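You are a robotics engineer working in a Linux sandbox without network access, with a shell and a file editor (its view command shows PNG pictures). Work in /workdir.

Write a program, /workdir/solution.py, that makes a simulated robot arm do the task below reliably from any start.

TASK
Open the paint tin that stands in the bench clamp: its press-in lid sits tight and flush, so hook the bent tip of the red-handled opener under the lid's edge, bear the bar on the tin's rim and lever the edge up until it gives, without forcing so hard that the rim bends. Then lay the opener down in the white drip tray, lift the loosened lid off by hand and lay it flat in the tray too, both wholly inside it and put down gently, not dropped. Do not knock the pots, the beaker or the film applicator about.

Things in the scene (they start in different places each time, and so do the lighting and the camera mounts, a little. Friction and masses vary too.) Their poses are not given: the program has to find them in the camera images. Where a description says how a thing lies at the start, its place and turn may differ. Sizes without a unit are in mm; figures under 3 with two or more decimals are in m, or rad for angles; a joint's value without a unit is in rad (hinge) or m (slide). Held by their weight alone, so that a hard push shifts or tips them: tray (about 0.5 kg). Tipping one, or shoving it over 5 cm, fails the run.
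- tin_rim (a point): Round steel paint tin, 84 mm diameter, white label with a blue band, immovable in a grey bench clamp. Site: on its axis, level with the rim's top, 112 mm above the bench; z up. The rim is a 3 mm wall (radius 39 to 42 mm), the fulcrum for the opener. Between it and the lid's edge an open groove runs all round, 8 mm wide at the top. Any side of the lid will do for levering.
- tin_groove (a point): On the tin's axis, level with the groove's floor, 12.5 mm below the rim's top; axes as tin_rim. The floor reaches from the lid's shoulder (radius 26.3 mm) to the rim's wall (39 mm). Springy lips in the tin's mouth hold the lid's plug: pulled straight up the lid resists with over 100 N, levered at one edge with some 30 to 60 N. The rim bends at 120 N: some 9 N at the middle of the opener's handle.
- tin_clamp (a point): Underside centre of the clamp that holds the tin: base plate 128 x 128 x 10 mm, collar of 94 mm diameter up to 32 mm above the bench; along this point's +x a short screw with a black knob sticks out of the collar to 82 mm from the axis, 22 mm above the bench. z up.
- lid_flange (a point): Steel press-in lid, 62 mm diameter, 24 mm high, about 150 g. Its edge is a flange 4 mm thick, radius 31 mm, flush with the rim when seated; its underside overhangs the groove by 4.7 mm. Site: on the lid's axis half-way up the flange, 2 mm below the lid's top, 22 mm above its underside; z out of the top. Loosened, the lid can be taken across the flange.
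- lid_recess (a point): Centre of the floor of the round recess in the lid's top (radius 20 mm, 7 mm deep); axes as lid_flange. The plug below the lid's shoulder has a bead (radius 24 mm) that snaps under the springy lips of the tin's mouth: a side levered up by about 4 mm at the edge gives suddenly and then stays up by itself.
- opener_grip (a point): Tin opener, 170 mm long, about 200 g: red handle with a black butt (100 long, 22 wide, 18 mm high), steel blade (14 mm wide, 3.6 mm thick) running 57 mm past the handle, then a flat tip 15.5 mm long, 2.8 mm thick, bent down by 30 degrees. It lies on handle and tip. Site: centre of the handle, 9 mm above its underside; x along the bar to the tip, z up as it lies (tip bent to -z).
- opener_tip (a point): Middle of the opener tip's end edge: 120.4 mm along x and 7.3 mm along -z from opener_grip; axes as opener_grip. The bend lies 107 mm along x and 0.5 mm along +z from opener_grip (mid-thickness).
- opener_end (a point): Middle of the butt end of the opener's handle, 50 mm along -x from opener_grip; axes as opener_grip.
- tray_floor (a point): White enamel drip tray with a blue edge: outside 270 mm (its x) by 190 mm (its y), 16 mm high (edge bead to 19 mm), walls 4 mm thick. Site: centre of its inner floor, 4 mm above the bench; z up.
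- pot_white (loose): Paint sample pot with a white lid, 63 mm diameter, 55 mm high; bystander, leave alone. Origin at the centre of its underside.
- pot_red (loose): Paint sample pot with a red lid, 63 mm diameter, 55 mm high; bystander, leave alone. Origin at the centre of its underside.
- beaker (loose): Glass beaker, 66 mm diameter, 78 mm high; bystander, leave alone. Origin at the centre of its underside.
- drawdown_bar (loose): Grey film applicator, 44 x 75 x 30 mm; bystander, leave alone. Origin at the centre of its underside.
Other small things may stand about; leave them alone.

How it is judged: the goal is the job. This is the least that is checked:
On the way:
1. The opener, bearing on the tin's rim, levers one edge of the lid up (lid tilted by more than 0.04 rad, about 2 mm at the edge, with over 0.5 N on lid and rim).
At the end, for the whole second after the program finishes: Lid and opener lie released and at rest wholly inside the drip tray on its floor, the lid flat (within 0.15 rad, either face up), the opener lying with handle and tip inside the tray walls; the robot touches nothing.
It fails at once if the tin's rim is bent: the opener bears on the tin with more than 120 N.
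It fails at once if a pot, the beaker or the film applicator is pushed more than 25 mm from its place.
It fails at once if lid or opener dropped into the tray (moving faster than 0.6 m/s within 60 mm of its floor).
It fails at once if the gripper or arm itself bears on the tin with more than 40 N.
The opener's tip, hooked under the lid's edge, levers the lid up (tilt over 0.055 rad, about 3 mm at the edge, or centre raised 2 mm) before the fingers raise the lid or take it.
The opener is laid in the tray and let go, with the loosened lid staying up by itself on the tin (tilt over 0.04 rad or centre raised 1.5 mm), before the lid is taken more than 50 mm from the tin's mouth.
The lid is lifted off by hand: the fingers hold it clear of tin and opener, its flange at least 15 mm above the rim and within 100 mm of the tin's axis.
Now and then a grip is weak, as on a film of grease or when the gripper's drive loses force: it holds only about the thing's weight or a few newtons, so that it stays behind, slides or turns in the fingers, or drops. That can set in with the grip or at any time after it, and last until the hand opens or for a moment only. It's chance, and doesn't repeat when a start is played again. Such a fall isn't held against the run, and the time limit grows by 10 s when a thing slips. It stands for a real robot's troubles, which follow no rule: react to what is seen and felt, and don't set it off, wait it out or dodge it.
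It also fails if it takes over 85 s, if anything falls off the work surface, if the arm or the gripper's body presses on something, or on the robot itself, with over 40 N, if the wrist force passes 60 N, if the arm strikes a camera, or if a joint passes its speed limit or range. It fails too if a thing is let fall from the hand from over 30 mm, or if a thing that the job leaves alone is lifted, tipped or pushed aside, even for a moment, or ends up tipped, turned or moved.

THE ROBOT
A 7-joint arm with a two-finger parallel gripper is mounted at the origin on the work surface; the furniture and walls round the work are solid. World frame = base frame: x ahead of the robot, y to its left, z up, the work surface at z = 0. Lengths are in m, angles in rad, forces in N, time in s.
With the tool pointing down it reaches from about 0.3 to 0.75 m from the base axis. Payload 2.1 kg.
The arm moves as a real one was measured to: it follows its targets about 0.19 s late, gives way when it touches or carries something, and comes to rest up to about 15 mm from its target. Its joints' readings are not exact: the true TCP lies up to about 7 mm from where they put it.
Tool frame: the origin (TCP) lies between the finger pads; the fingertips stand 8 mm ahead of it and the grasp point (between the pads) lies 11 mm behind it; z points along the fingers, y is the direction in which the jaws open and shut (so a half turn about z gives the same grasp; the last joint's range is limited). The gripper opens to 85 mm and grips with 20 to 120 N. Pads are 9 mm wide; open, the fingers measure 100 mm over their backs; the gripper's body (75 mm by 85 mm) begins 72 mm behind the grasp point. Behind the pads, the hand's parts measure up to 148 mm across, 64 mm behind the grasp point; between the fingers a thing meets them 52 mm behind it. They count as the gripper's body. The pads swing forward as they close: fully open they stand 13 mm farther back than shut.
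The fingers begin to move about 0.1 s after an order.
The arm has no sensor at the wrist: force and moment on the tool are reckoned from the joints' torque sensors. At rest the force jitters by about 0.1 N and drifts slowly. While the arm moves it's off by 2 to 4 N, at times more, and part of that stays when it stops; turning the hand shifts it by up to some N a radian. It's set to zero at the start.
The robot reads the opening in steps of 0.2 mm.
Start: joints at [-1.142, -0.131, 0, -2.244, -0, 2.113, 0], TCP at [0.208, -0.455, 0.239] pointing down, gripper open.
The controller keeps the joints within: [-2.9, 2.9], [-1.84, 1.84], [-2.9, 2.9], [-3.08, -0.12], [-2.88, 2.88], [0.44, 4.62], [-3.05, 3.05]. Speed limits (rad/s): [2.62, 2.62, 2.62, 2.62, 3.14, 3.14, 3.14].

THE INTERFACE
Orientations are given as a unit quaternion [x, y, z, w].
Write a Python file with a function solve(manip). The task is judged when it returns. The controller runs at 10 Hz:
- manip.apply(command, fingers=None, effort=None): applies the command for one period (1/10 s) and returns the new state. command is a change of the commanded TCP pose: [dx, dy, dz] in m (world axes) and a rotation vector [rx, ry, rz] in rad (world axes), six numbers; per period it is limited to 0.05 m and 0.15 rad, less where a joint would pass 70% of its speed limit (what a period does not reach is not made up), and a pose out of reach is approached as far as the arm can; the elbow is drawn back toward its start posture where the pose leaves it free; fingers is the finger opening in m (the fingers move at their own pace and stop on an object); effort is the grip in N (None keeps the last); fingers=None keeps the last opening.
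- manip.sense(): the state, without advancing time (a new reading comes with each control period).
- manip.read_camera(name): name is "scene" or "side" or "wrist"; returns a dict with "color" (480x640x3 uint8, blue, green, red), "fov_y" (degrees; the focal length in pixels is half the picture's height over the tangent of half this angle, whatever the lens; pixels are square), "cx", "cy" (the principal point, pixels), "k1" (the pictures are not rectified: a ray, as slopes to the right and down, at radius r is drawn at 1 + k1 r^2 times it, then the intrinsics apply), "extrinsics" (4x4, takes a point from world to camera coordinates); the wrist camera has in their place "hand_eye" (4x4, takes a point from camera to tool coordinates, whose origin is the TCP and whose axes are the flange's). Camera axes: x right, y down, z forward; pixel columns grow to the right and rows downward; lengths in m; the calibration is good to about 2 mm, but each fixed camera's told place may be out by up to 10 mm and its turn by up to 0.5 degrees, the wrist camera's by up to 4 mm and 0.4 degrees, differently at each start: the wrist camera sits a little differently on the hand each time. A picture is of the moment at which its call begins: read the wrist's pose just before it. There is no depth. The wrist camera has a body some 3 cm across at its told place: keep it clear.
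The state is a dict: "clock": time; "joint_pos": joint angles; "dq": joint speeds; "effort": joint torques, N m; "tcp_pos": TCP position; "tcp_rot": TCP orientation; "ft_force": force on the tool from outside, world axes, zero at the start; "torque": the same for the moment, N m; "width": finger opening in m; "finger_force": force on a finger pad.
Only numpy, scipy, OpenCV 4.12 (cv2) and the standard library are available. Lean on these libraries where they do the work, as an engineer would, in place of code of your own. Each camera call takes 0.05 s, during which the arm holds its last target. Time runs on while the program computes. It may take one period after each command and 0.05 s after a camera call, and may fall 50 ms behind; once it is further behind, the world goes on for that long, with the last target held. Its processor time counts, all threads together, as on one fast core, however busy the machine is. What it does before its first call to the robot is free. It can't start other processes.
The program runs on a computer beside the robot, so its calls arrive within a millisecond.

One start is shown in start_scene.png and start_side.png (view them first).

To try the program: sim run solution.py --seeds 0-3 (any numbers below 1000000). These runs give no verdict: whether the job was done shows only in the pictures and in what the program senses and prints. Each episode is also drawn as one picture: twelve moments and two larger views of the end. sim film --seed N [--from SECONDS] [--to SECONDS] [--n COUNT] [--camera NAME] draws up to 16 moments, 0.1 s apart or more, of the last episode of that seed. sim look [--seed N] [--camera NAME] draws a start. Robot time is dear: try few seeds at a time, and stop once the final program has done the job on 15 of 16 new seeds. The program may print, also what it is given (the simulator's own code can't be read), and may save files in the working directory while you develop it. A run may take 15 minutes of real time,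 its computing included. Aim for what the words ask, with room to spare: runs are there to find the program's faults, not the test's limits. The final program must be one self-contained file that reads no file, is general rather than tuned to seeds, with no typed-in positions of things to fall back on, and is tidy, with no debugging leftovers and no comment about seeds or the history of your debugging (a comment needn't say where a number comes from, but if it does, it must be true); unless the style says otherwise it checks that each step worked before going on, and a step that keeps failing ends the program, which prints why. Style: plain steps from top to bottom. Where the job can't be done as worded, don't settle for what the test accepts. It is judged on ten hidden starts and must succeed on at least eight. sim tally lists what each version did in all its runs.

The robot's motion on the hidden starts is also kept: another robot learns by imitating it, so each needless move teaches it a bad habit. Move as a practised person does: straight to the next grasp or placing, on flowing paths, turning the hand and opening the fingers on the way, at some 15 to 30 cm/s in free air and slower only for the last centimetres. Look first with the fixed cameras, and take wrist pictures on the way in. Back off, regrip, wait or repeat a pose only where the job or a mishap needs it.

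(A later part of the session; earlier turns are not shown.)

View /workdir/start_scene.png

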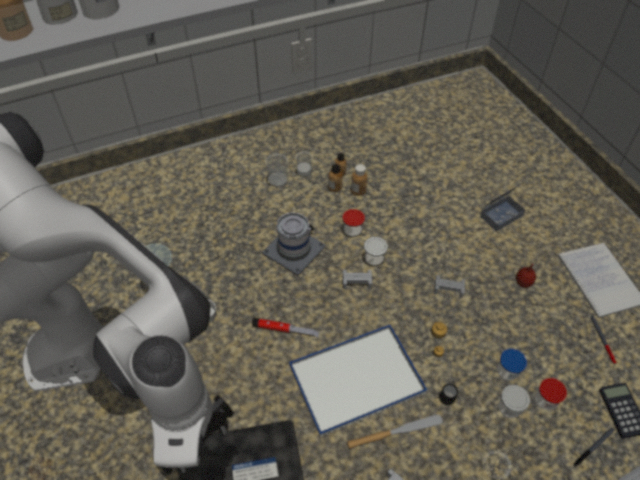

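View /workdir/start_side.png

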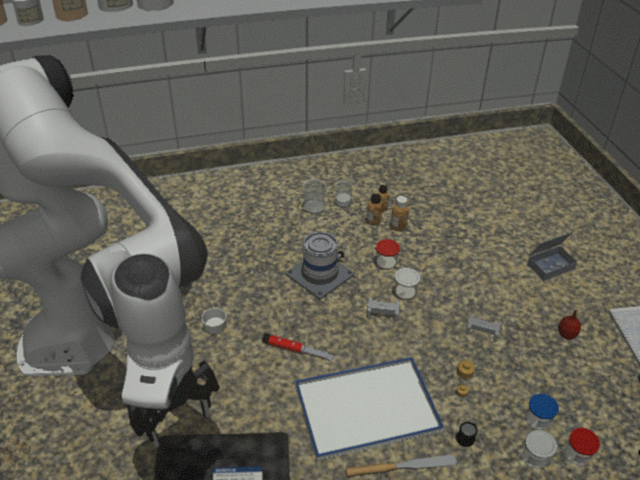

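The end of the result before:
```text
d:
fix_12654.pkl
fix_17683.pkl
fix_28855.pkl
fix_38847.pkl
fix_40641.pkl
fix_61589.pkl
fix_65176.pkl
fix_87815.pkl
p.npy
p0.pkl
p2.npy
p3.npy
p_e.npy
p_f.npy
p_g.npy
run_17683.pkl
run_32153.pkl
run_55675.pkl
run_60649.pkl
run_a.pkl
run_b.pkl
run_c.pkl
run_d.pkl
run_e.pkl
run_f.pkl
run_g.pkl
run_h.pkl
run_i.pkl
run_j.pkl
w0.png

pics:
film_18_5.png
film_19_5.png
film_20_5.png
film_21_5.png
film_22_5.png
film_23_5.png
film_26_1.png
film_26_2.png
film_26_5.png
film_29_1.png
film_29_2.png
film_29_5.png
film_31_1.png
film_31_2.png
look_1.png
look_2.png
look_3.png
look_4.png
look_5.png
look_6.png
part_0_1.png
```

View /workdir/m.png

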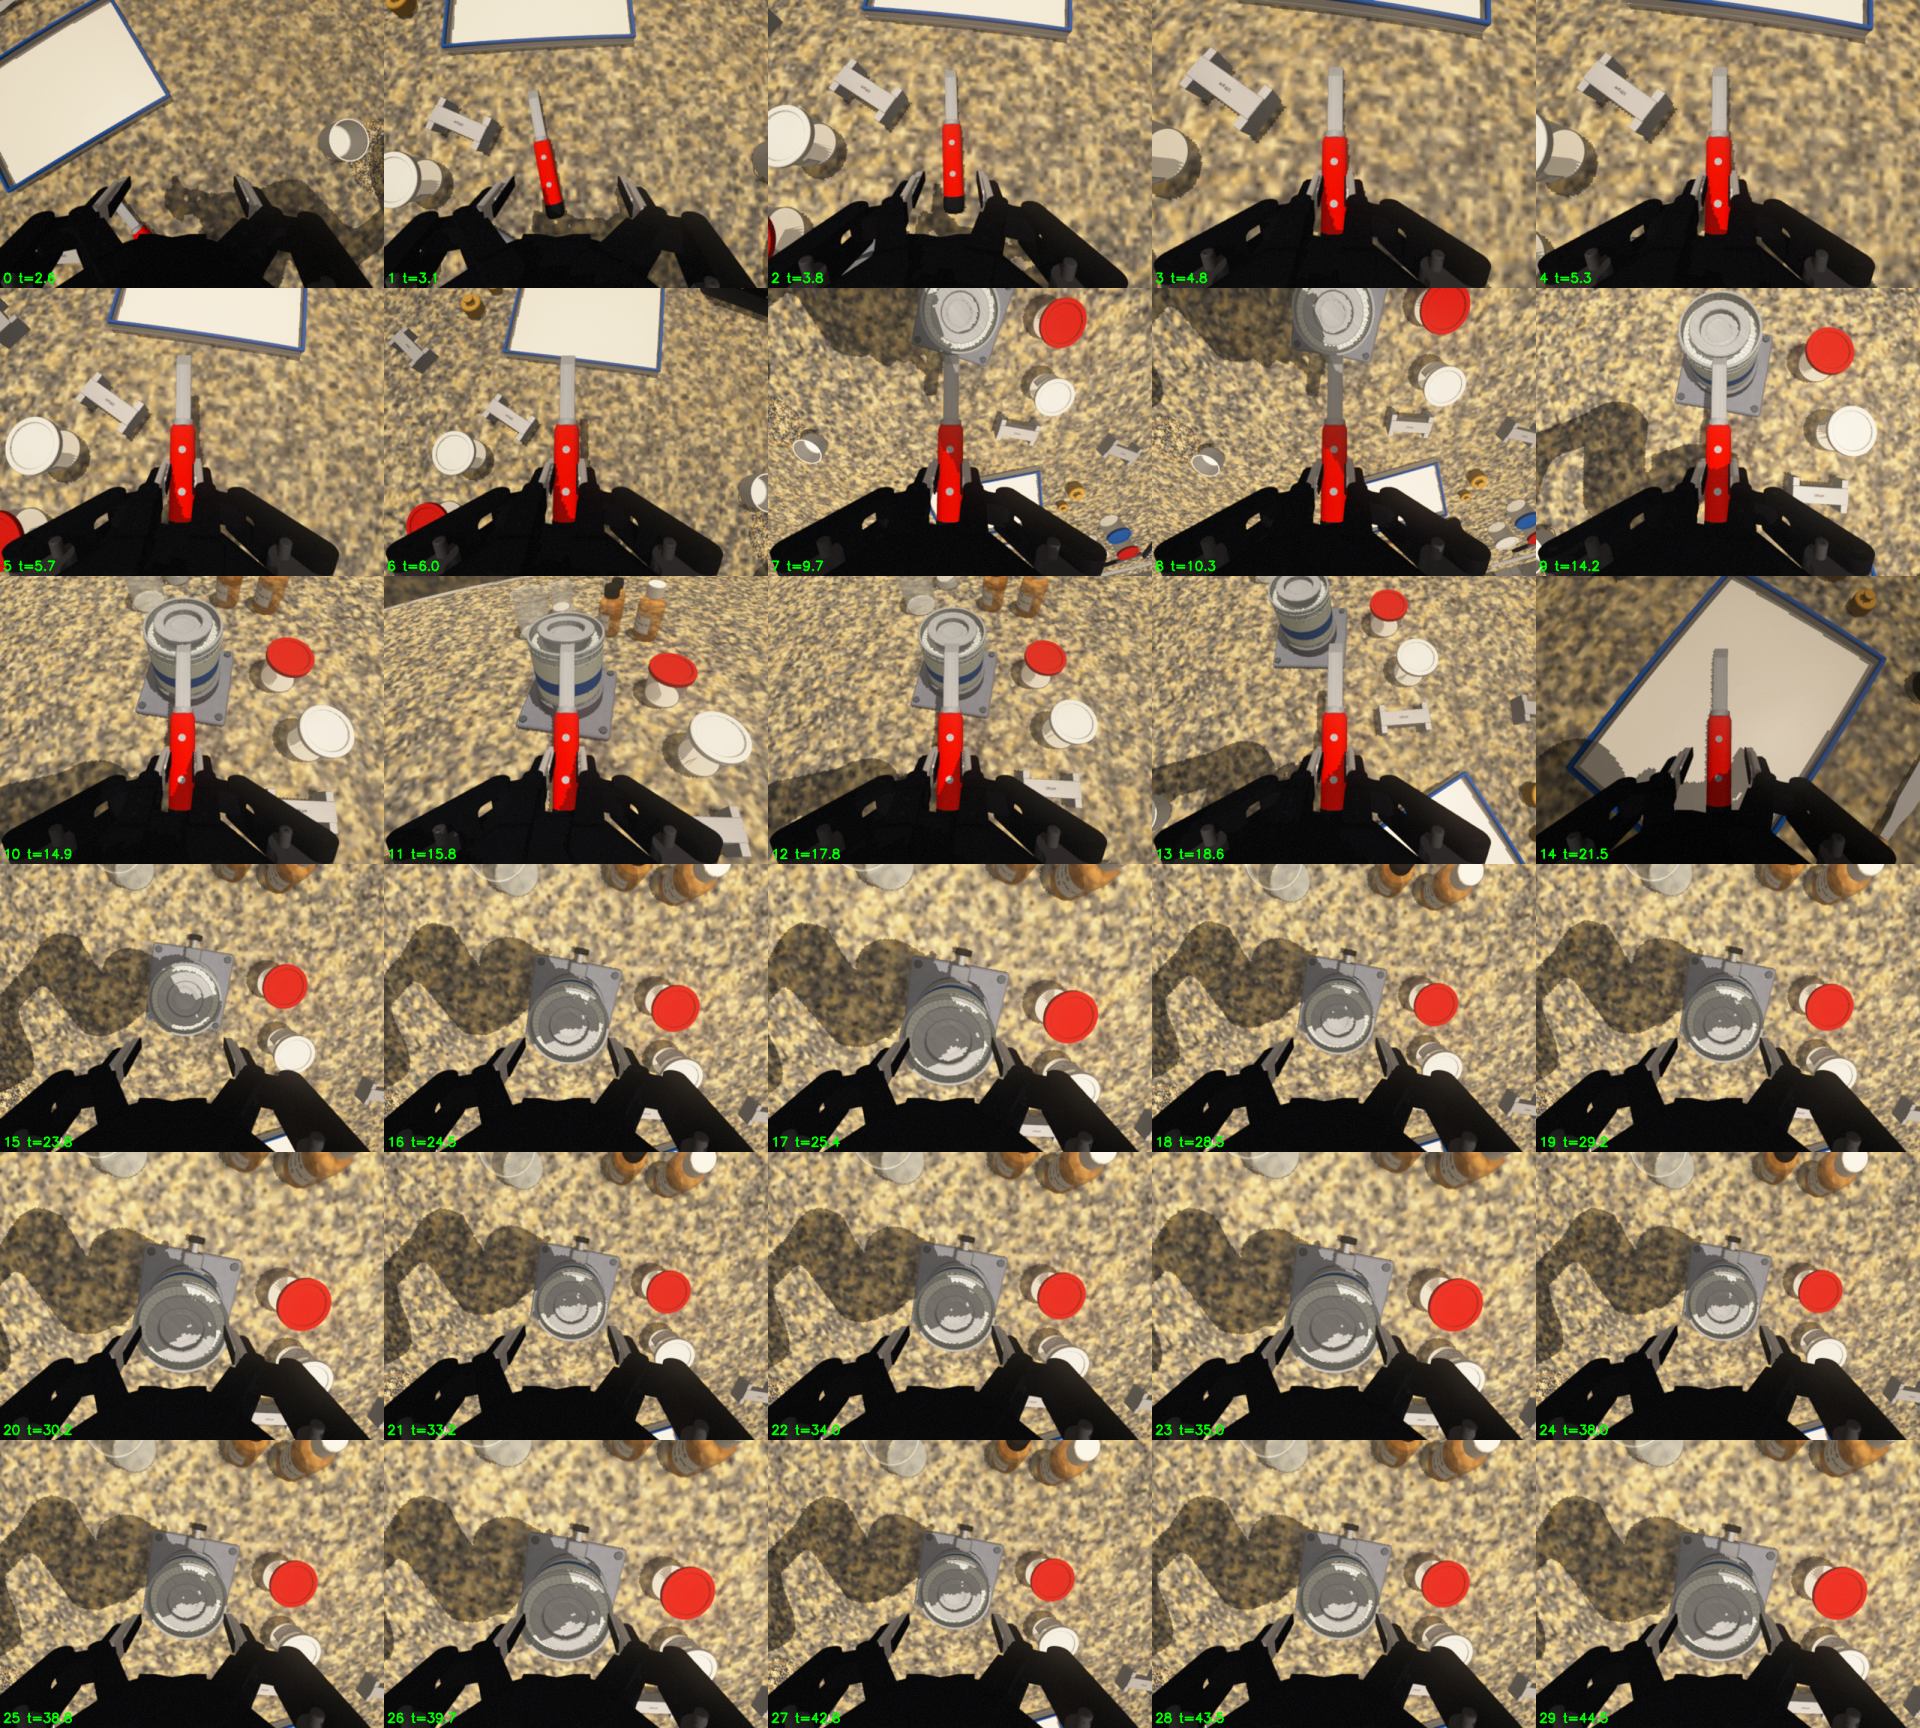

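```bash
cd /workdir && python3 z.py 60649 200,440,20,260,4 11 12 && cp m.png m1.png && python3 z.py 60649 180,460,170,410,3 17 20 23 26 && cat > q.py <<'E'
import pickle,numpy as np
from scipy.spatial.transform import Rotation as Rot
np.set_printoptions(precision=2,suppress=True,linewidth=200)
import sys
log,pics=pickle.load(open(f'd/run_{sys.argv[1]}.pkl','rb'))
for c,f,e,s in log:
    if float(sys.argv[2])<s['clock']<float(sys.argv[3]):
        R=Rot.from_quat(s['tcp_rot']).as_matrix()
        print('%.1f'%s['clock'],np.array(s['tcp_pos'])*1000,'roll %.2f'%np.degrees(R[2,1]),'pitch %.2f'%np.degrees(R[2,0]),f,'w %.1f'%(s['width']*1000),'ff %.1f'%s['finger_force'],np.array(s['ft_force'])@R,np.array(s['torque'])@R)
E
python3 q.py 60649 24.5 27.2
```

View /workdir/m1.png

View /workdir/m.png

```text
24.6 [670.27 116.66 137.24] roll 0.01 pitch 0.31 0.07 w 69.9 ff 0.0 [0.1  1.81 0.42] [0.   0.05 0.15]
24.8 [670.84 117.05 130.82] roll -0.00 pitch 0.28 0.07 w 69.9 ff 0.0 [ 0.05  2.6  -0.02] [-0.01  0.05  0.2 ]
24.9 [671.55 117.19 125.99] roll -0.12 pitch 0.24 0.07 w 69.9 ff 0.0 [ 1.53  2.34 -0.54] [-0.03  0.12  0.16]
24.9 [671.51 117.26 122.92] roll -0.11 pitch 0.21 0.07 w 69.9 ff 0.0 [0.53 1.89 0.29] [0.01 0.03 0.14]
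25.1 [670.99 117.5  121.32] roll -0.02 pitch 0.14 0.07 w 69.9 ff 0.0 [ 1.07  2.02 -0.13] [-0.    0.07  0.11]
25.1 [670.86 117.45 119.86] roll -0.03 pitch 0.13 0.07 w 69.9 ff 0.0 [ 0.53  1.76 -0.74] [-0.    0.08  0.12]
25.2 [671.15 116.98 117.26] roll -0.12 pitch 0.23 0.07 w 69.9 ff 0.0 [-0.24  2.59 -1.27] [-0.05  0.12  0.22]
25.4 [671.78 116.68 114.54] roll -0.25 pitch 0.30 0.07 w 69.9 ff 6.2 [  3.19   9.77 -11.94] [-1.74  0.85  0.26]
25.4 [672.07 117.03 114.56] roll -0.29 pitch 0.22 0.07 w 69.9 ff 3.6 [ 2.68  4.97 -7.45] [-0.44  0.73  0.29]
25.6 [672.09 117.01 114.54] roll -0.21 pitch 0.09 0.067 w 69.9 ff 4.5 [ 2.42  5.81 -9.22] [-0.65  0.67  0.26]
25.7 [673.06 116.45 115.52] roll -0.32 pitch -0.07 0.064 w 67.0 ff 2.5 [ 1.08  3.49 -2.2 ] [-0.25  0.26  0.16]
25.8 [672.15 117.34 116.37] roll -0.17 pitch -0.09 0.061 w 64.1 ff 4.5 [ 1.93  3.38 -4.83] [-0.09  0.48  0.22]
25.9 [670.85 118.74 116.66] roll -0.03 pitch 0.00 0.058 w 61.0 ff 0.9 [ 0.71  4.   -0.13] [-0.2   0.2   0.26]
26.0 [670.15 119.56 117.29] roll -0.03 pitch 0.14 0.044000000000000004 w 58.0 ff 5.1 [ 2.73  4.2  -5.5 ] [-0.61  0.76  0.14]
26.1 [665.76 121.99 120.36] roll 0.64 pitch 0.21 0.044000000000000004 w 45.3 ff 8.4 [ 3.69 11.18 -4.16] [-2.56  0.59  0.03]
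26.2 [664.58 122.52 119.85] roll 0.71 pitch 0.33 0.044000000000000004 w 44.2 ff 7.2 [ 1.61 10.55 -7.53] [-1.93  0.05  0.19]
26.3 [664.69 122.29 119.8 ] roll 0.67 pitch 0.37 0.044000000000000004 w 44.2 ff 8.6 [ 1.64 12.38 -9.52] [-2.58 -0.01  0.15]
26.4 [664.64 122.33 119.68] roll 0.62 pitch 0.48 0.051173 w 44.2 ff 9.1 [  2.02  12.38 -10.6 ] [-2.57  0.16  0.2 ]
26.5 [665.25 122.11 119.08] roll 0.49 pitch 0.53 0.051173 w 51.0 ff 6.2 [ 1.23 12.49 -9.76] [-2.54 -0.2   0.16]
26.6 [665.21 122.21 119.02] roll 0.51 pitch 0.51 0.051173 w 51.2 ff 5.4 [ 2.35 11.84 -9.44] [-2.36  0.2   0.17]
26.7 [665.17 122.25 119.03] roll 0.59 pitch 0.37 0.051173 w 51.2 ff 5.7 [  2.4   11.58 -10.17] [-2.28  0.22  0.19]
26.8 [665.18 122.23 119.06] roll 0.67 pitch 0.24 0.051173 w 51.2 ff 5.7 [  2.64  11.6  -10.35] [-2.32  0.15  0.14]
26.9 [665.18 122.19 119.05] roll 0.65 pitch 0.28 0.051173 w 51.2 ff 5.7 [  2.26  11.69 -10.47] [-2.35  0.14  0.16]
27.0 [665.19 122.16 119.03] roll 0.58 pitch 0.40 0.051173 w 51.2 ff 5.7 [  2.3   11.75 -10.02] [-2.36  0.1   0.15]
27.1 [665.19 122.15 119.01] roll 0.51 pitch 0.51 0.051173 w 51.2 ff 5.7 [  2.37  11.64 -10.15] [-2.37  0.12  0.14]
```

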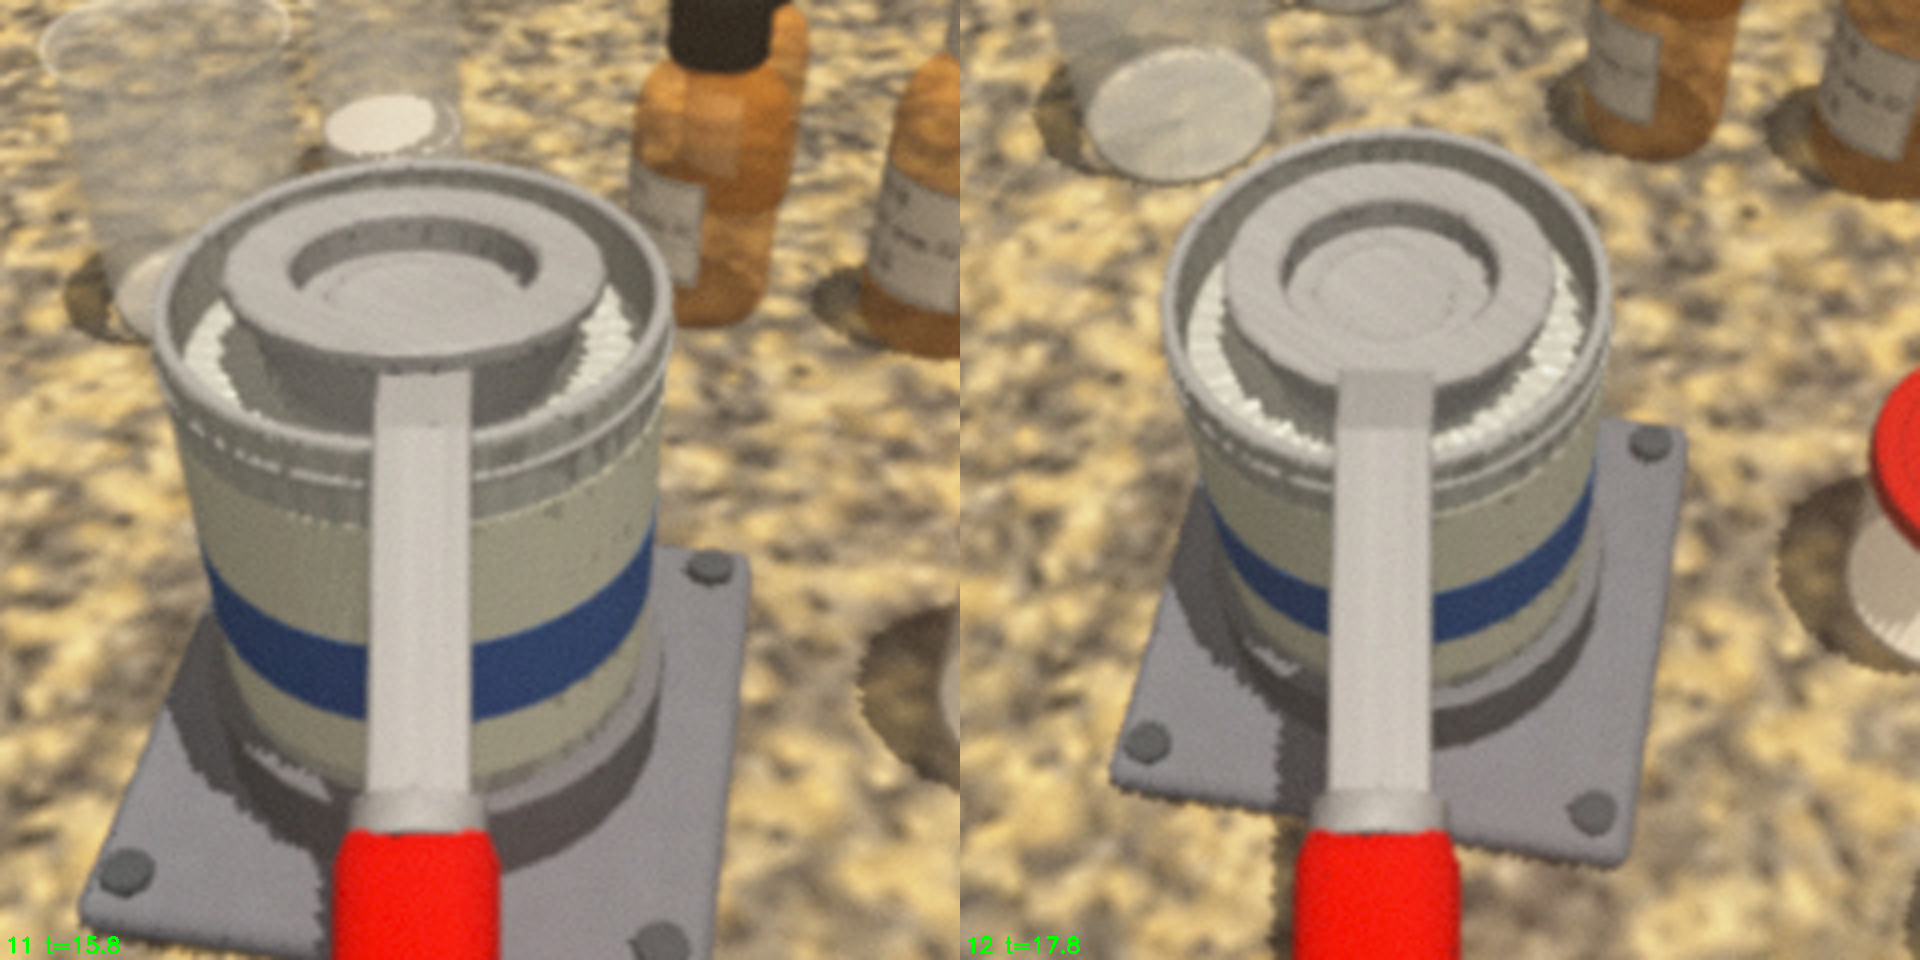

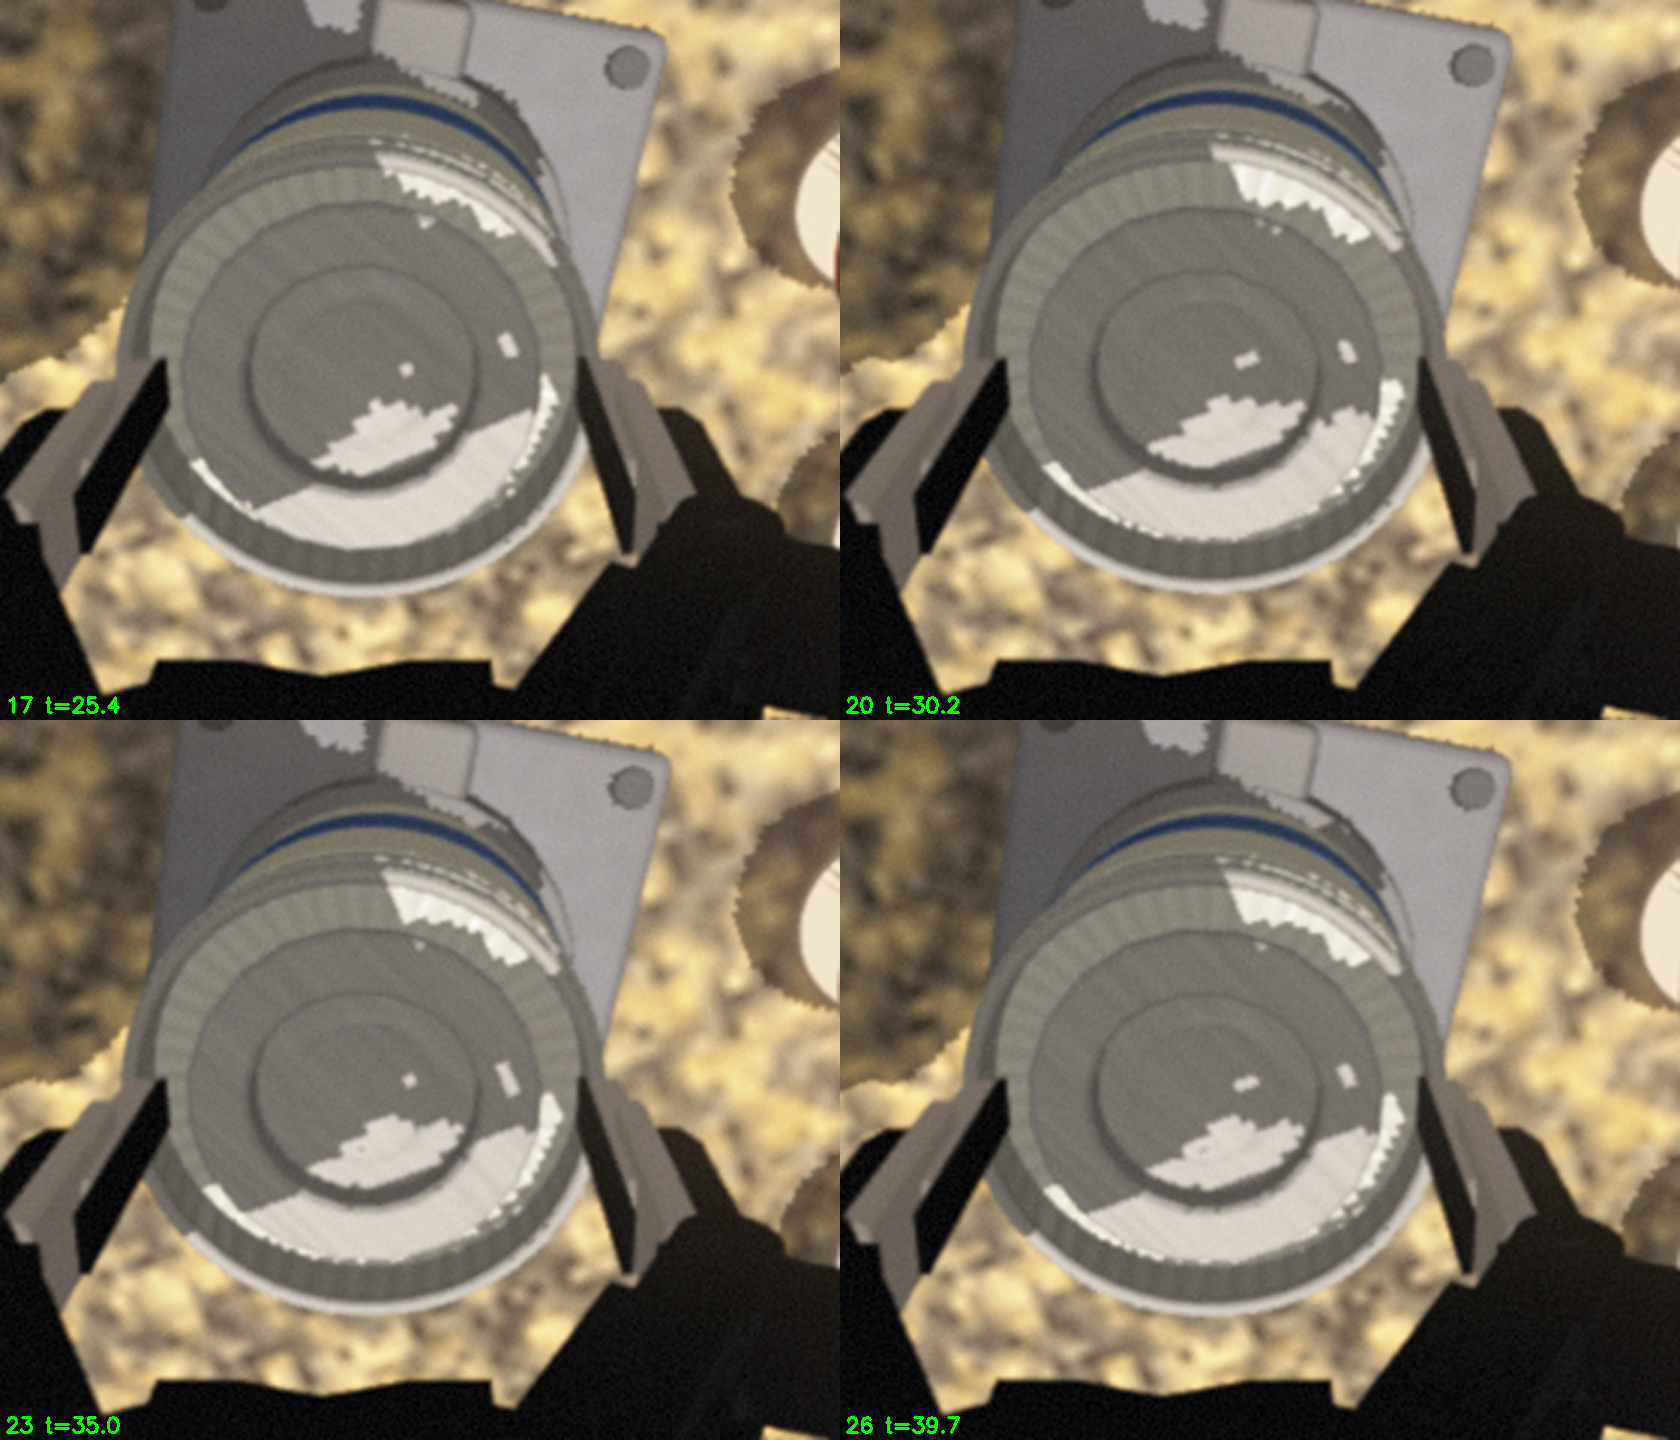

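```bash
cd /workdir && cp d/run_60649.pkl d/run_k.pkl; cp d/run_32153.pkl d/run_l.pkl; python3 show.py l 3 7 8 9 10 11 12 13 14; cat kin.py; cat > q2.py <<'E'
exec(open('dev.py').read()); exec(open('off.py').read())
for f in sorted(glob.glob('d/fix_*.pkl')):
    d=pickle.load(open(f,'rb'))
    try: views=[fv(d[n]) for n in ('side','scene')]
    except Exception as e: print(type(d), e); break
    tin,tray,op=survey(views)
    print(f,'tin',tin[:2],'az %.0f r %.2f'%(np.degrees(azimuth(tin)),np.hypot(*tin[:2])),'tray',tray.centre[:2],'az %.0f turn %.0f'%(np.degrees(azimuth(tray.centre)),np.degrees(tray.turn)),'op',op.origin[:2],'r %.2f rel %.0f'%(np.hypot(*op.origin[:2]),np.degrees(wrap(op.heading-azimuth(op.origin)))),np.degrees(above_opener(op,tin)[2]))
E
OMP_NUM_THREADS=1 timeout 100 python3 q2.py
```

View /workdir/m.png

```text
from base import *
DH=[(0,.333,0),(0,0,-90),(0,.316,90),(.0825,0,90),(-.0825,.384,-90),(0,0,90),(.088,0,90)]
def fk(q,L=.107+.155):
    T=np.eye(4);zs=[];os=[]
    for (a,d,al),t in zip(DH,q):
        ca,sa,c,s=np.cos(rad(al)),np.sin(rad(al)),np.cos(t),np.sin(t)
        T=T@np.array([[c,-s,0,a],[s*ca,c*ca,-sa,-d*sa],[s*sa,c*sa,ca,d*ca],[0,0,0,1]])
        zs.append(T[:3,2]);os.append(T[:3,3])
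    p=T[:3,3]+L*T[:3,2]; zs=np.array(zs)
    return p,T[:3,:3],np.vstack([np.cross(zs,p-np.array(os)).T,zs.T])
d/fix_12654.pkl tin [0.67 0.11] az 9 r 0.68 tray [ 0.62 -0.3 ] az -26 turn -1 op [ 0.61 -0.02] r 0.61 rel -80 -25.0
d/fix_17683.pkl tin [0.56 0.15] az 15 r 0.58 tray [ 0.57 -0.26] az -25 turn 8 op [ 0.55 -0.07] r 0.55 rel 103 -25.0
d/fix_28855.pkl tin [0.55 0.24] az 24 r 0.60 tray [ 0.56 -0.17] az -17 turn 6 op [0.52 0.06] r 0.53 rel -138 -25.0
d/fix_38847.pkl tin [0.62 0.21] az 19 r 0.65 tray [ 0.63 -0.19] az -17 turn 10 op [ 0.46 -0.03] r 0.46 rel 70 -25.0
d/fix_40641.pkl tin [0.67 0.16] az 14 r 0.69 tray [ 0.56 -0.17] az -17 turn 3 op [0.47 0.04] r 0.47 rel 34 -10.0
d/fix_61589.pkl tin [0.61 0.29] az 26 r 0.67 tray [ 0.57 -0.25] az -23 turn 1 op [0.52 0.  ] r 0.52 rel 50 -10.0
d/fix_65176.pkl tin [0.6  0.26] az 24 r 0.65 tray [ 0.49 -0.26] az -28 turn -7 op [0.48 0.02] r 0.48 rel -85 -25.0
d/fix_87815.pkl tin [0.66 0.13] az 11 r 0.67 tray [ 0.56 -0.22] az -21 turn -3 op [ 0.48 -0.03] r 0.48 rel 106 -25.0
```

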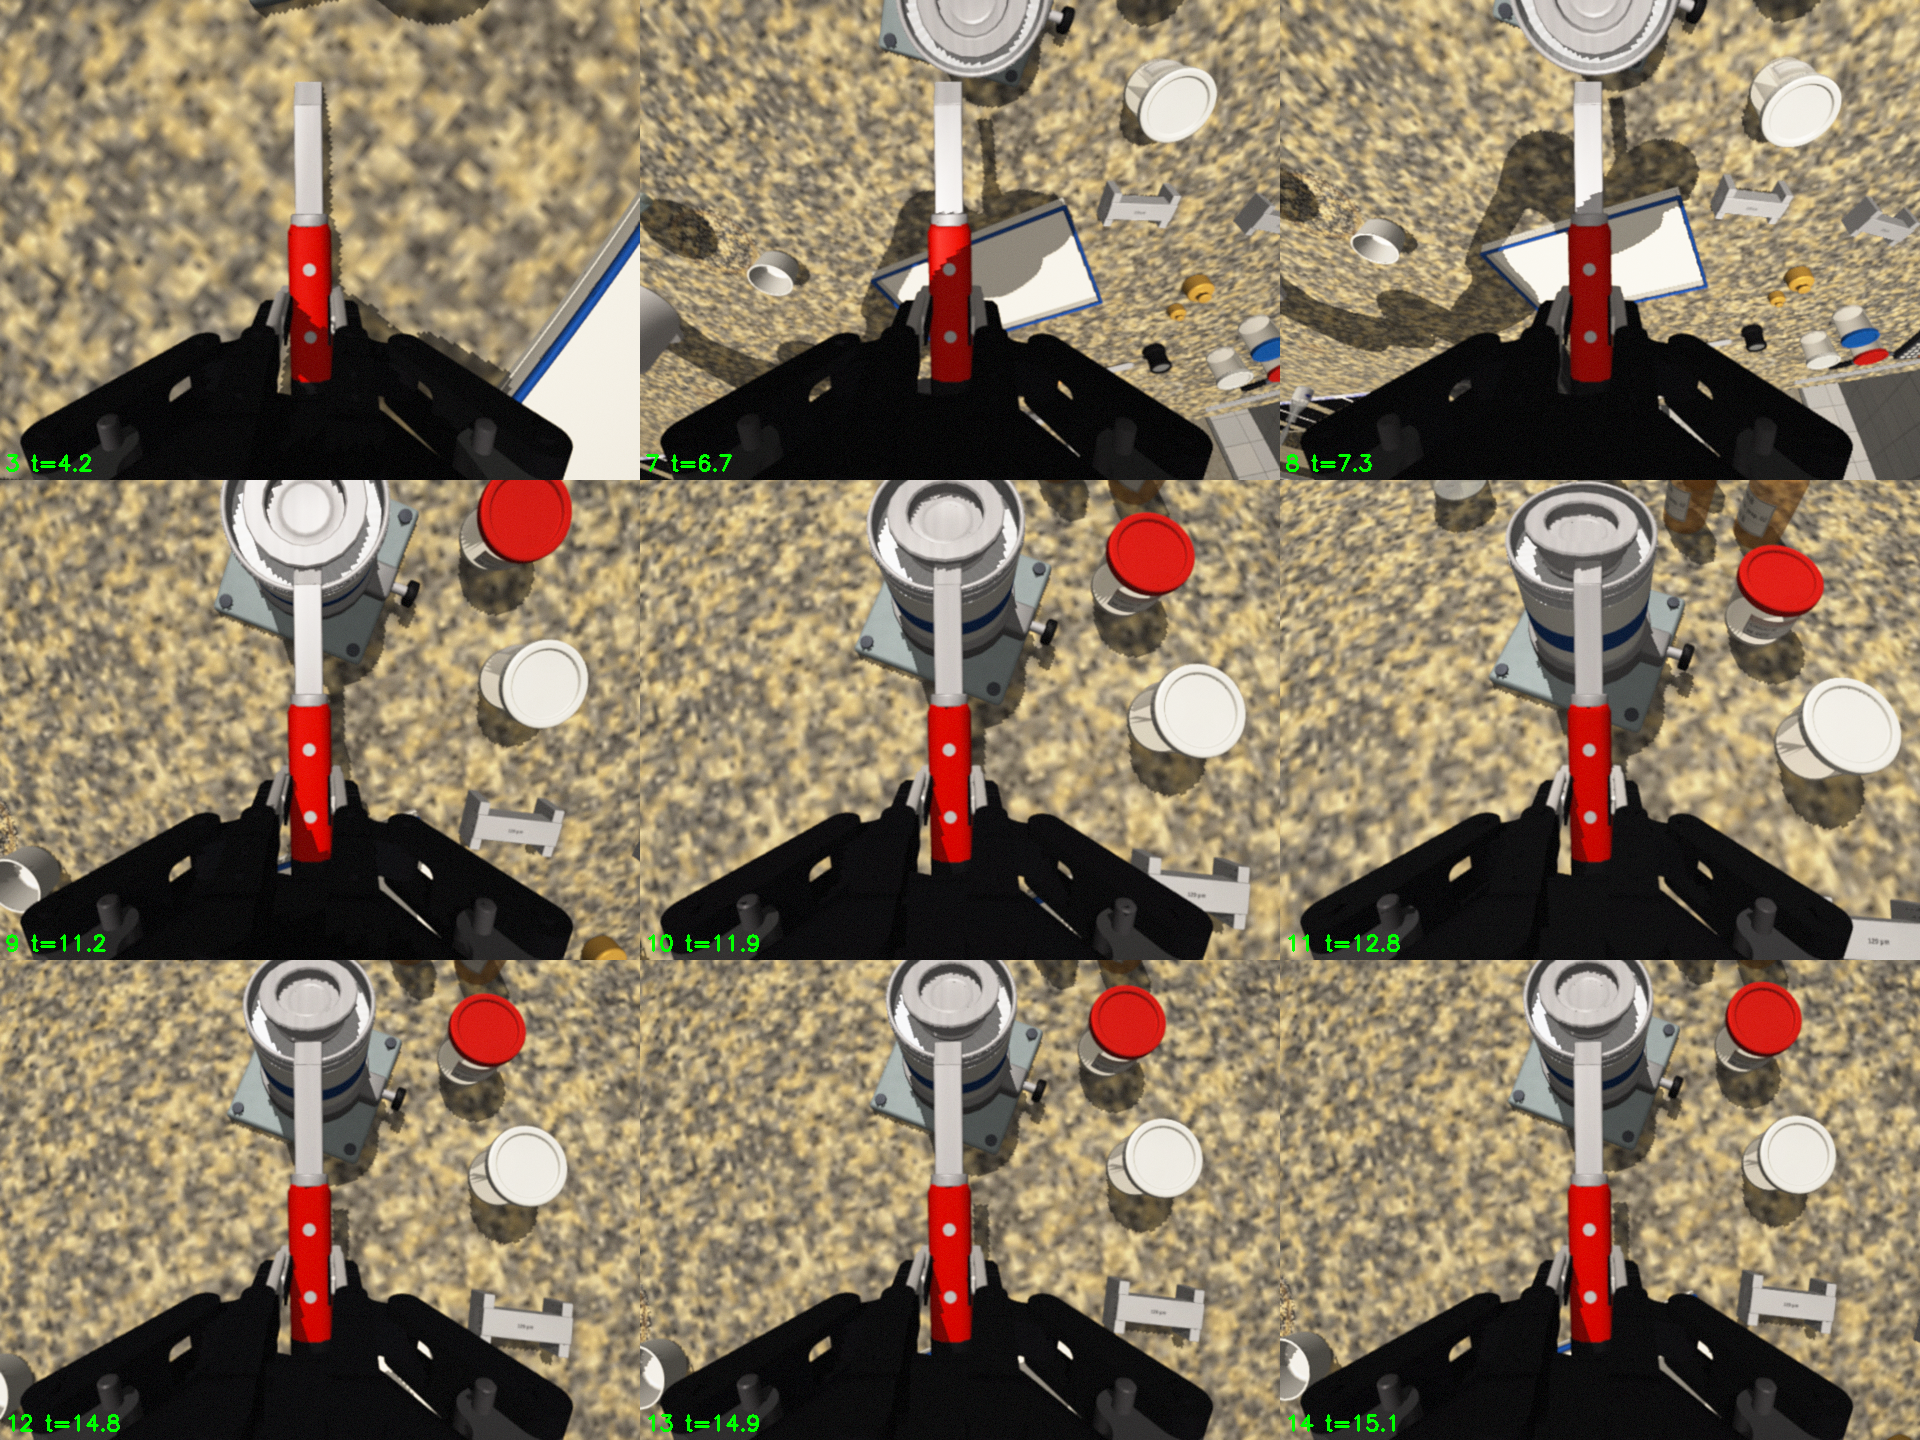

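```bash
cd /workdir && cp dev.py dev_across.py && cat > ed.py <<'E'
s=open('dev.py').read()
def rep(a,b):
    global s
    assert s.count(a)==1,(s.count(a),a)
    s=s.replace(a,b)
rep('''a positive pitch dips that end.''','''a positive pitch dips that end and a positive roll lifts the left side.''')
rep('''def bar_rot(heading, pitch):
    return Rot.from_euler("ZY", [heading, pitch]).as_matrix()


def hand_rot(heading, pitch):
    return bar_rot(heading, pitch) @''','''def bar_rot(heading, pitch, roll=0.0):
    return Rot.from_euler("ZYX", [heading, pitch, roll]).as_matrix()


def hand_rot(heading, pitch, roll=0.0):
    return bar_rot(heading, pitch, roll) @''')
rep('''(x, y, z, heading, pitch). Moves are smooth and add up where they overlap."""''','''(x, y, z, heading, pitch, roll). Moves are smooth and add up if they overlap."""''')
rep("within_wrist_range(azimuth(-R[:, 0]), p), 0.0]","within_wrist_range(azimuth(-R[:, 0]), p), 0.0, 0.0]")
rep("R = hand_rot(x[3], x[4])","R = hand_rot(*x[3:])")
rep("def move(self, duration, place=None, heading=None, pitch=None, delay=0.0):","def move(self, duration, place=None, heading=None, pitch=None, roll=None, delay=0.0):")
rep("(3, heading), (4, pitch)):","(3, heading), (4, pitch), (5, roll)):")
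rep("def travel(self, place, heading, pitch, over=0.0):","def travel(self, place, heading, pitch, roll=0.0, over=0.0):")
rep("heading, pitch, delay)","heading, pitch, roll, delay)")
rep("arcs(130, 164)","arcs(126, 160)")
rep('''Pose = namedtuple''','''# The loosened lid is pinched at its raised edge, one finger in the recess: its other sides barely clear the rim.
PINCH_R, LID_TILT = 0.0245, rad(8)
PINCHED_TOP, SPANNED_TOP = np.array([0.0, -0.025, 0.0055]), np.array([0.0, 0.0, -0.011])  # its centre, in tool axes

Pose = namedtuple''')
a=s.index('def withdraw'); b=s.index('def loosen_lid')
s=s[:a]+'''def withdraw(arm, hold, tin):
    """Draw the tip out from under the lid and rise; returns whether the lid stays up."""
    heading = arm.goal[3]
    arm.move(0.7, arm.goal[:3] - 0.02 * along(heading) + 0.003 * UP)
    arm.move(1.1, arm.goal[:3] + 0.05 * UP, pitch=rad(-10) - lean_of(hold), delay=0.45)
    arm.run(0.4)
    for _ in range(3):
        lift = lid_lift(arm.look()[0], tin, heading)
        if lift is not None:
            return lift > 0.0035
        arm.tick()
    return False


'''+s[b:]
a=s.index('def grip_lid'); b=s.index('def lid_spot')
s=s[:a]+'''def sight_lid(arm, guess, either_face):
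    """On the way in, the lid's place from a wrist picture."""
    arm.run(0.4)
    for _ in range(3):
        seen = locate_lid(arm.look()[0], guess, 0.025, either_face)
        if seen is not None:
            return seen
        arm.wait(0.2)
    raise Slipped("it is not where it was expected")


def pinch_lid(arm, tin, clearance):
    """Take the lid on the tin by its raised edge, coming down until the outer finger feels the rim."""
    heading = azimuth(tin) + LEVER_SIDE
    lid, to_edge = tin + 0.005 * UP, -PINCH_R * along(heading)
    arm.travel(lid + to_edge + 0.06 * UP, heading + np.pi / 2, 0.0, over=RIM_Z + 0.06)
    arm.fingers = 0.030
    lid = sight_lid(arm, lid, either_face=False)
    arm.move(1.0, lid + to_edge + clearance * UP)
    arm.run(0.55)
    closer = locate_lid(arm.look()[0], lid, 0.005)
    if closer is not None:
        arm.move(0.4, closer + to_edge + clearance * UP)
    arm.lower(clearance + 0.006)
    v = arm.look()[0]; x = locate_lid(v, lid, 0.005); print('   off', x is not None and (x - arm.place) @ bar_rot(arm.goal[3], 0) * 1000, arm.error * 1000, (arm.place - tin)[2] * 1000) #D
    arm.move(0.3, arm.goal[:3] + 0.002 * UP)
    arm.close(50, (0.004, 0.016), weight=1.6)
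    arm.look() #D
    arm.steer_by(PINCHED_TOP)


def span_lid(arm, lid):
    """Take a fallen lid, whichever face is up, right across."""
    arm.travel(lid + 0.06 * UP, azimuth(lid) + LEVER_SIDE + np.pi / 2, 0.0, over=RIM_Z + 0.06)
    arm.fingers = 0.085
    lid = sight_lid(arm, lid, either_face=True)
    arm.move(1.1, at_height(lid, 0.014))
    arm.run(0.15)
    arm.close(80, (0.038, 0.063), weight=1.6)
    arm.steer_by(SPANNED_TOP)


def lift_lid(arm):
    """Draw the lid straight up until it is clear of the tin."""
    arm.move(0.7 + (RIM_Z + 0.06 - arm.goal[2]) / 0.2, at_height(arm.goal, RIM_Z + 0.06))
    while arm.left() > 0.45 or arm.error[2] > 0.012:
        arm.tick()
        trace.append('%.1f/%.1f' % (arm.state["ft_force"][2], arm.state["width"] * 1000)) #D
        if arm.state["ft_force"][2] < -25 or arm.left() < -1:
            arm.open(arm.state["width"] + 0.015)
            raise Slipped("it is stuck fast")
    print('   lifted', *trace); trace.clear() #D
    arm.look() #D


'''+s[b:]
a=s.index('def lay_lid'); b=s.index('def find_lid_again')
s=s[:a]+'''def lay_lid(arm, spot, tilt):
    """Lay the lid, which has that tilt in the hand, flat at spot and rise; returns where it is then seen."""
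    arm.travel(spot + 0.009 * UP, azimuth(spot) + LEVER_SIDE + np.pi / 2, 0.0, -tilt)
    if not arm.lower(0.024):
        raise Failed("the lid finds nothing to lie on")
    arm.look() #D
    arm.open(arm.state["width"] + 0.02)
    arm.move(0.8, arm.goal[:3] + 0.08 * UP)
    arm.run(0.2)
    return locate_lid(arm.look()[0], spot, 0.025, either_face=True)


'''+s[b:]
a=s.index('def take_lid_to_tray')
s=s[:a]+'''def take_lid_to_tray(arm, tin, tray, opener, first_views):
    """Lift the loosened lid off and lay it flat in the tray; False if it will not come off the tin."""
    spot = lid_spot(tray, opener)
    fallen, pinches = None, 0
    for _ in range(TRIES + 2):
        try:
            if fallen is None:
                if pinches == 3:
                    return False
                pinches += 1
                pinch_lid(arm, tin, 0.012 if pinches == 1 else 0.024)
            else:
                span_lid(arm, fallen)
            lift_lid(arm)
            lid = lay_lid(arm, spot, LID_TILT if fallen is None else 0.0)
        except Slipped as why:
            print("the lid slipped:", why)
            lid = None
            if fallen is None and is_still_on_tin(arm, tin):
                continue
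        fallen = find_lid_again(arm, first_views, [tin, opener.origin]) if lid is None else lid
        if lid is not None and in_tray(tray, lid, FLANGE_R + 0.005) and gap_to_opener(lid, opener) > FLANGE_R + 0.012:
            print('   lid at', (lid - tray.centre) @ bar_rot(tray.turn, 0) * 1000) #D
            return True
    raise Failed("the lid could not be brought to the tray")


def solve(manip):
    try:
        views = fixed_views(manip)
        tin, tray, opener = survey(views)
        print('   survey', tin, tray, opener) #D
        arm = Arm(manip)
        approach_opener(arm, opener, tin)
        for _ in range(2):
            tin, tray, opener = open_tin(arm, opener, tin, tray)
            if take_lid_to_tray(arm, tin, tray, opener, views):
                print("done: opener and lid lie in the tray")
                return
            print("the lid has snapped shut again")
            arm.travel(*above_opener(opener, tin), over=RIM_Z + 0.05)
        raise Failed("the lid will not come off the tin")
    except Failed as why:
        print("stopped:", why)
'''
rep('''def find_lid_again''','''def is_still_on_tin(arm, tin):
    """After a slip: stop, rise clear and, if the hand is still over the tin, look whether the lid is there."""
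    arm.brake()
    arm.open(max(arm.state["width"], 0.030))
    arm.move(0.7, at_height(arm.goal, max(arm.goal[2], RIM_Z + 0.06)))
    arm.run(0.3)
    return np.hypot(*(arm.goal[:3] - tin)[:2]) < 0.08 and locate_lid(arm.look()[0], tin + 0.005 * UP, 0.012) is not None


def find_lid_again''')
open('dev.py','w').write(s)
E
python3 ed.py && cat dev.py rec.py > try.py && sim run try.py --seeds 1,2 | grep -v shift
```

```text
seed 1: ran (51.3 s)
  peaks (forces smoothed over 0.04 s; joint_speed as a share of its limit): {'wrist_N': 14.33, 'joint_speed': 0.47}
  printed:
       survey [0.67 0.11 0.11] Tray(centre=array([ 0.62, -0.3 ,  0.  ]), turn=-0.022844862146808254) Pose(origin=array([ 0.61, -0.02,  0.01]), heading=4.8480369157379295, pitch=0.0)
       mount [-2.42 -2.17  0.69] 0.16710340316558359
       opener 3.2 Pose(origin=array([ 0.61, -0.02,  0.01]), heading=4.889883210819315, pitch=0.0) [-1.48 -1.89  0.67 -5.29 -0.22 -0.92]
       opener 3.85 Pose(origin=array([ 0.61, -0.03,  0.01]), heading=4.890635221339129, pitch=0.0) [ 0.29 -1.42  0.33  0.08  0.38  5.43]
       closed 4.85 0.017115000000000002 100.26737265885458 [ 0.05  0.69 -0.33 10.05 -1.14 -5.45] [-6.06 10.08  0.51]
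       held [-12.49  -0.04  -2.74] [-0.02 -1.15]
    the opener slipped: it moved in the fingers
       touch 16.5 122.9/-0.5/-5.2 114.1/0.9/-4.8 108.5/1.4/-3.7 103.7/1.2/-4.2 97.3/-0.4/-5.1 88.9/-1.3/-4.5 79.5/-1.0/-4.7 70.0/-0.1/-5.3 61.0/0.6/-4.8 52.4/0.6/-5.2 44.1/0.2/-6.1 35.9/-0.2/-4.1 28.2/-0.3/-3.4 21.9/-0.2/-0.8 19.0/-0.8/0.6 17.5/-3.8/6.9 17.5/-7.0/5.6
       laid [[ 12.23 161.91   1.7 ]
     [-23.9  328.44   9.  ]]
       opener 19.3 Pose(origin=array([ 0.61, -0.02,  0.01]), heading=4.892155480659639, pitch=0.0) [ 0.42 -0.62 -1.53  0.96 -5.8   2.46]
       opener 19.95 Pose(origin=array([ 0.61, -0.02,  0.01]), heading=4.893402043025262, pitch=0.0) [-0.02 -0.28  0.84 -0.26 -0.31 -0.06]
       closed 20.95 0.017115000000000002 100.63159481565435 [-0.08 -0.11  0.26  0.16 -2.12 -1.73] [-4.2   8.21 -2.14]
       held [-11.08  -0.06  -2.18] [-0.05 -1.71]
       tin [665.06 115.88 111.86] [-4.28  6.27 -0.14] [72, 53, 50] 161
       tin [665.43 116.1  112.45] [0.36 0.22 0.6 ] [69, 48, 47] 139
       touch 27.65 199.8/-0.9/-1.4 196.9/-1.0/-1.7 193.7/-0.3/-1.4 191.6/0.5/0.7 191.6/-0.1/1.4 191.0/-3.0/3.6
       tip 27.65 [-31.88  -0.62   0.72] heel [-37.06  -0.59  11.09]
    the tip missed the groove
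       tin [665.69 116.31 112.39] [ 0.26  0.21 -0.07] [71, 54, 45] 145
       tin [665.66 116.39 112.19] [-0.03  0.08 -0.2 ] [70, 50, 44] 138
       touch 30.95 198.9/-1.1/-0.6 196.1/-0.4/-0.8 193.6/0.3/-1.3 191.3/0.4/-1.2 188.9/-0.1/-1.3 185.9/-0.5/-1.2 182.7/-0.6/-1.3 180.1/-0.3/1.0 179.8/-0.4/1.9 179.8/-2.4/1.7
       tip 30.95 [-30.94  -0.26  -9.89] heel [-36.15  -0.25   0.46]
       stroke 69:[ 1.1 -2.5  0.2] 63:[ 0.4 -1.1 -0.4] 52:[ 1.6  0.2 -1. ] 40:[ 2.5  1.2 -0.5] 26:[ 1.8  1.2 -0.3] 14:[ 2.2  1.1 -1.2] 6:[ 2.6  1.4 -0.8]
       lift 9.12 40 34 0.2891420803185357
       touch 39.2 17.7/0.5/-3.7 12.7/0.6/-4.8 10.7/0.7/3.1 11.0/0.2/-0.9 11.1/-2.8/1.7
       laid [[ 41.67  52.44   6.19]
     [-93.2  -51.7   13.49]]
       lid [667.26 117.59 117.19] [1.6 1.2 0. ] 0.61
       lid [667.66 117.99 117.19] [0.4 0.4 0. ] 0.41
       touch 44.15 126.4/-0.6/-1.5 123.8/0.3/-0.4 121.5/0.4/13.7 121.6/-0.1/7.1 121.4/-3.2/10.7
       lid [667.26 118.59 117.19] [0. 1. 0.] 0.4
       off [  1.21 -24.54  -4.26] [-0.71 -0.16 -3.19  0.45  0.46  2.89] 9.25567904983736
       closed 44.6 0.0068460000000000005 49.866871755384636 [-0.71  2.94 -0.43  2.06 -0.08  0.2 ] [2.74 2.89 1.61]
       lifted 0.2/6.8 -1.0/6.8 -0.9/6.8 -2.7/6.8 -2.1/6.8 -1.4/6.8 -1.4/6.8 -1.7/6.8
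       touch 48.7 40.0/-0.7/-1.1 33.4/-1.0/3.0 33.9/-0.2/-0.6 33.0/-3.3/4.9
       lid [ 689.56 -336.08   28.  ] [2.4 2.2 0. ] 0.66
       lid at [ 72.35 -27.75  28.  ]
    done: opener and lid lie in the tray
    log 60649
seed 2: ran (28.8 s)
  peaks (forces smoothed over 0.04 s; joint_speed as a share of its limit): {'wrist_N': 13.03, 'joint_speed': 0.37}
  printed:
       survey [0.67 0.16 0.11] Tray(centre=array([ 0.56, -0.17,  0.  ]), turn=0.05982156807509509) Pose(origin=array([0.47, 0.04, 0.01]), heading=0.663754552182553, pitch=0.0)
       mount [-3.9   1.21 -1.  ] 0.5378833794558204
       opener 2.6 Pose(origin=array([0.47, 0.02, 0.01]), heading=0.6840724549208421, pitch=0.0) [ 3.94  6.03  1.67  6.96 -1.3   3.18]
       opener 3.25 Pose(origin=array([0.47, 0.02, 0.01]), heading=0.6859207378890955, pitch=0.0) [-0.4  -1.69  0.76 -4.86 -3.45  2.17]
       closed 4.25 0.017115000000000002 100.47998905124132 [-0.34  0.44  0.54  0.24  0.69  2.7 ] [-1.71 -2.6   0.92]
       held [-9.53  0.02 -0.63] [ 0.69 -1.17]
       tin [668.38 148.83 113.1 ] [3.23 1.83 1.1 ] [34, 24, 36] 74
       tin [668.43 148.83 114.82] [0.05 0.   1.71] [30, 27, 34] 63
       touch 8.95 202.7/-1.0/-1.8 200.5/-1.7/-1.2 197.5/-1.5/-1.6 194.3/-0.9/-1.9 190.9/-0.4/-2.2 187.8/0.1/-2.6 185.3/0.2/-1.9 183.4/-0.2/-1.4 182.9/-1.0/0.4 183.0/-2.9/0.2
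       tip 8.95 [-31.41  -1.34 -10.65] heel [-36.44  -1.39  -0.22]
       stroke 70:[ 2.6 -1.4  0.4] 63:[ 2.   0.3 -0.3] 53:[ 1.7  0.6 -1.5] 41:[ 1.9  1.1 -1.5] 26:[1.5 2.  0.1] 14:[ 1.8  1.2 -1.2] 6:[ 2.3  0.1 -1.6]
       lift 14.61 40 34 0.503472859905629
       touch 16.9 16.5/1.7/-3.3 12.5/1.0/-1.5 11.6/0.8/2.4 11.8/-0.8/2.7 11.9/-3.7/5.3
       laid [[ 40.62  53.44   7.38]
     [-91.76 -53.86  14.68]]
       lid [667.63 151.03 119.82] [-0.8  2.2  0. ] 0.64
       lid [670.23 151.23 119.82] [2.6 0.2 0. ] 0.45
       touch 21.85 129.3/-0.7/-0.5 126.7/0.0/-0.6 123.9/0.2/-0.1 121.5/0.1/13.5 121.7/-0.5/6.0 121.6/-3.5/9.6
       lid [669.03 151.63 119.82] [1.4 0.6 0. ] 0.43
       off [  2.47 -24.37  -1.81] [-1.18  0.15 -3.51  0.92  1.92  0.94] 6.80676958543848
       closed 22.3 0.007172 48.387245991575156 [-0.69  2.15 -0.38  1.71 -0.08  1.77] [ 2.54  0.37 -0.46]
       lifted 0.2/7.2 -3.5/7.2 -4.9/7.2 -2.1/7.2 -3.3/7.2 -1.6/7.2 -0.8/7.2 -0.2/7.2
       touch 26.2 36.2/-0.6/-2.0 31.8/0.2/-1.6 30.1/1.3/3.2 30.2/0.4/1.7 30.0/-2.4/4.6
       lid [ 628.7  -204.92   28.  ] [1.6 1.8 0. ] 0.68
       lid at [ 71.7 -28.3  28. ]
    done: opener and lid lie in the tray
    log 32153
seed 1 drawn, picture: /workdir/pics/film_33_1.png
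seed 2 drawn, picture: /workdir/pics/film_33_2.png
2 run
```

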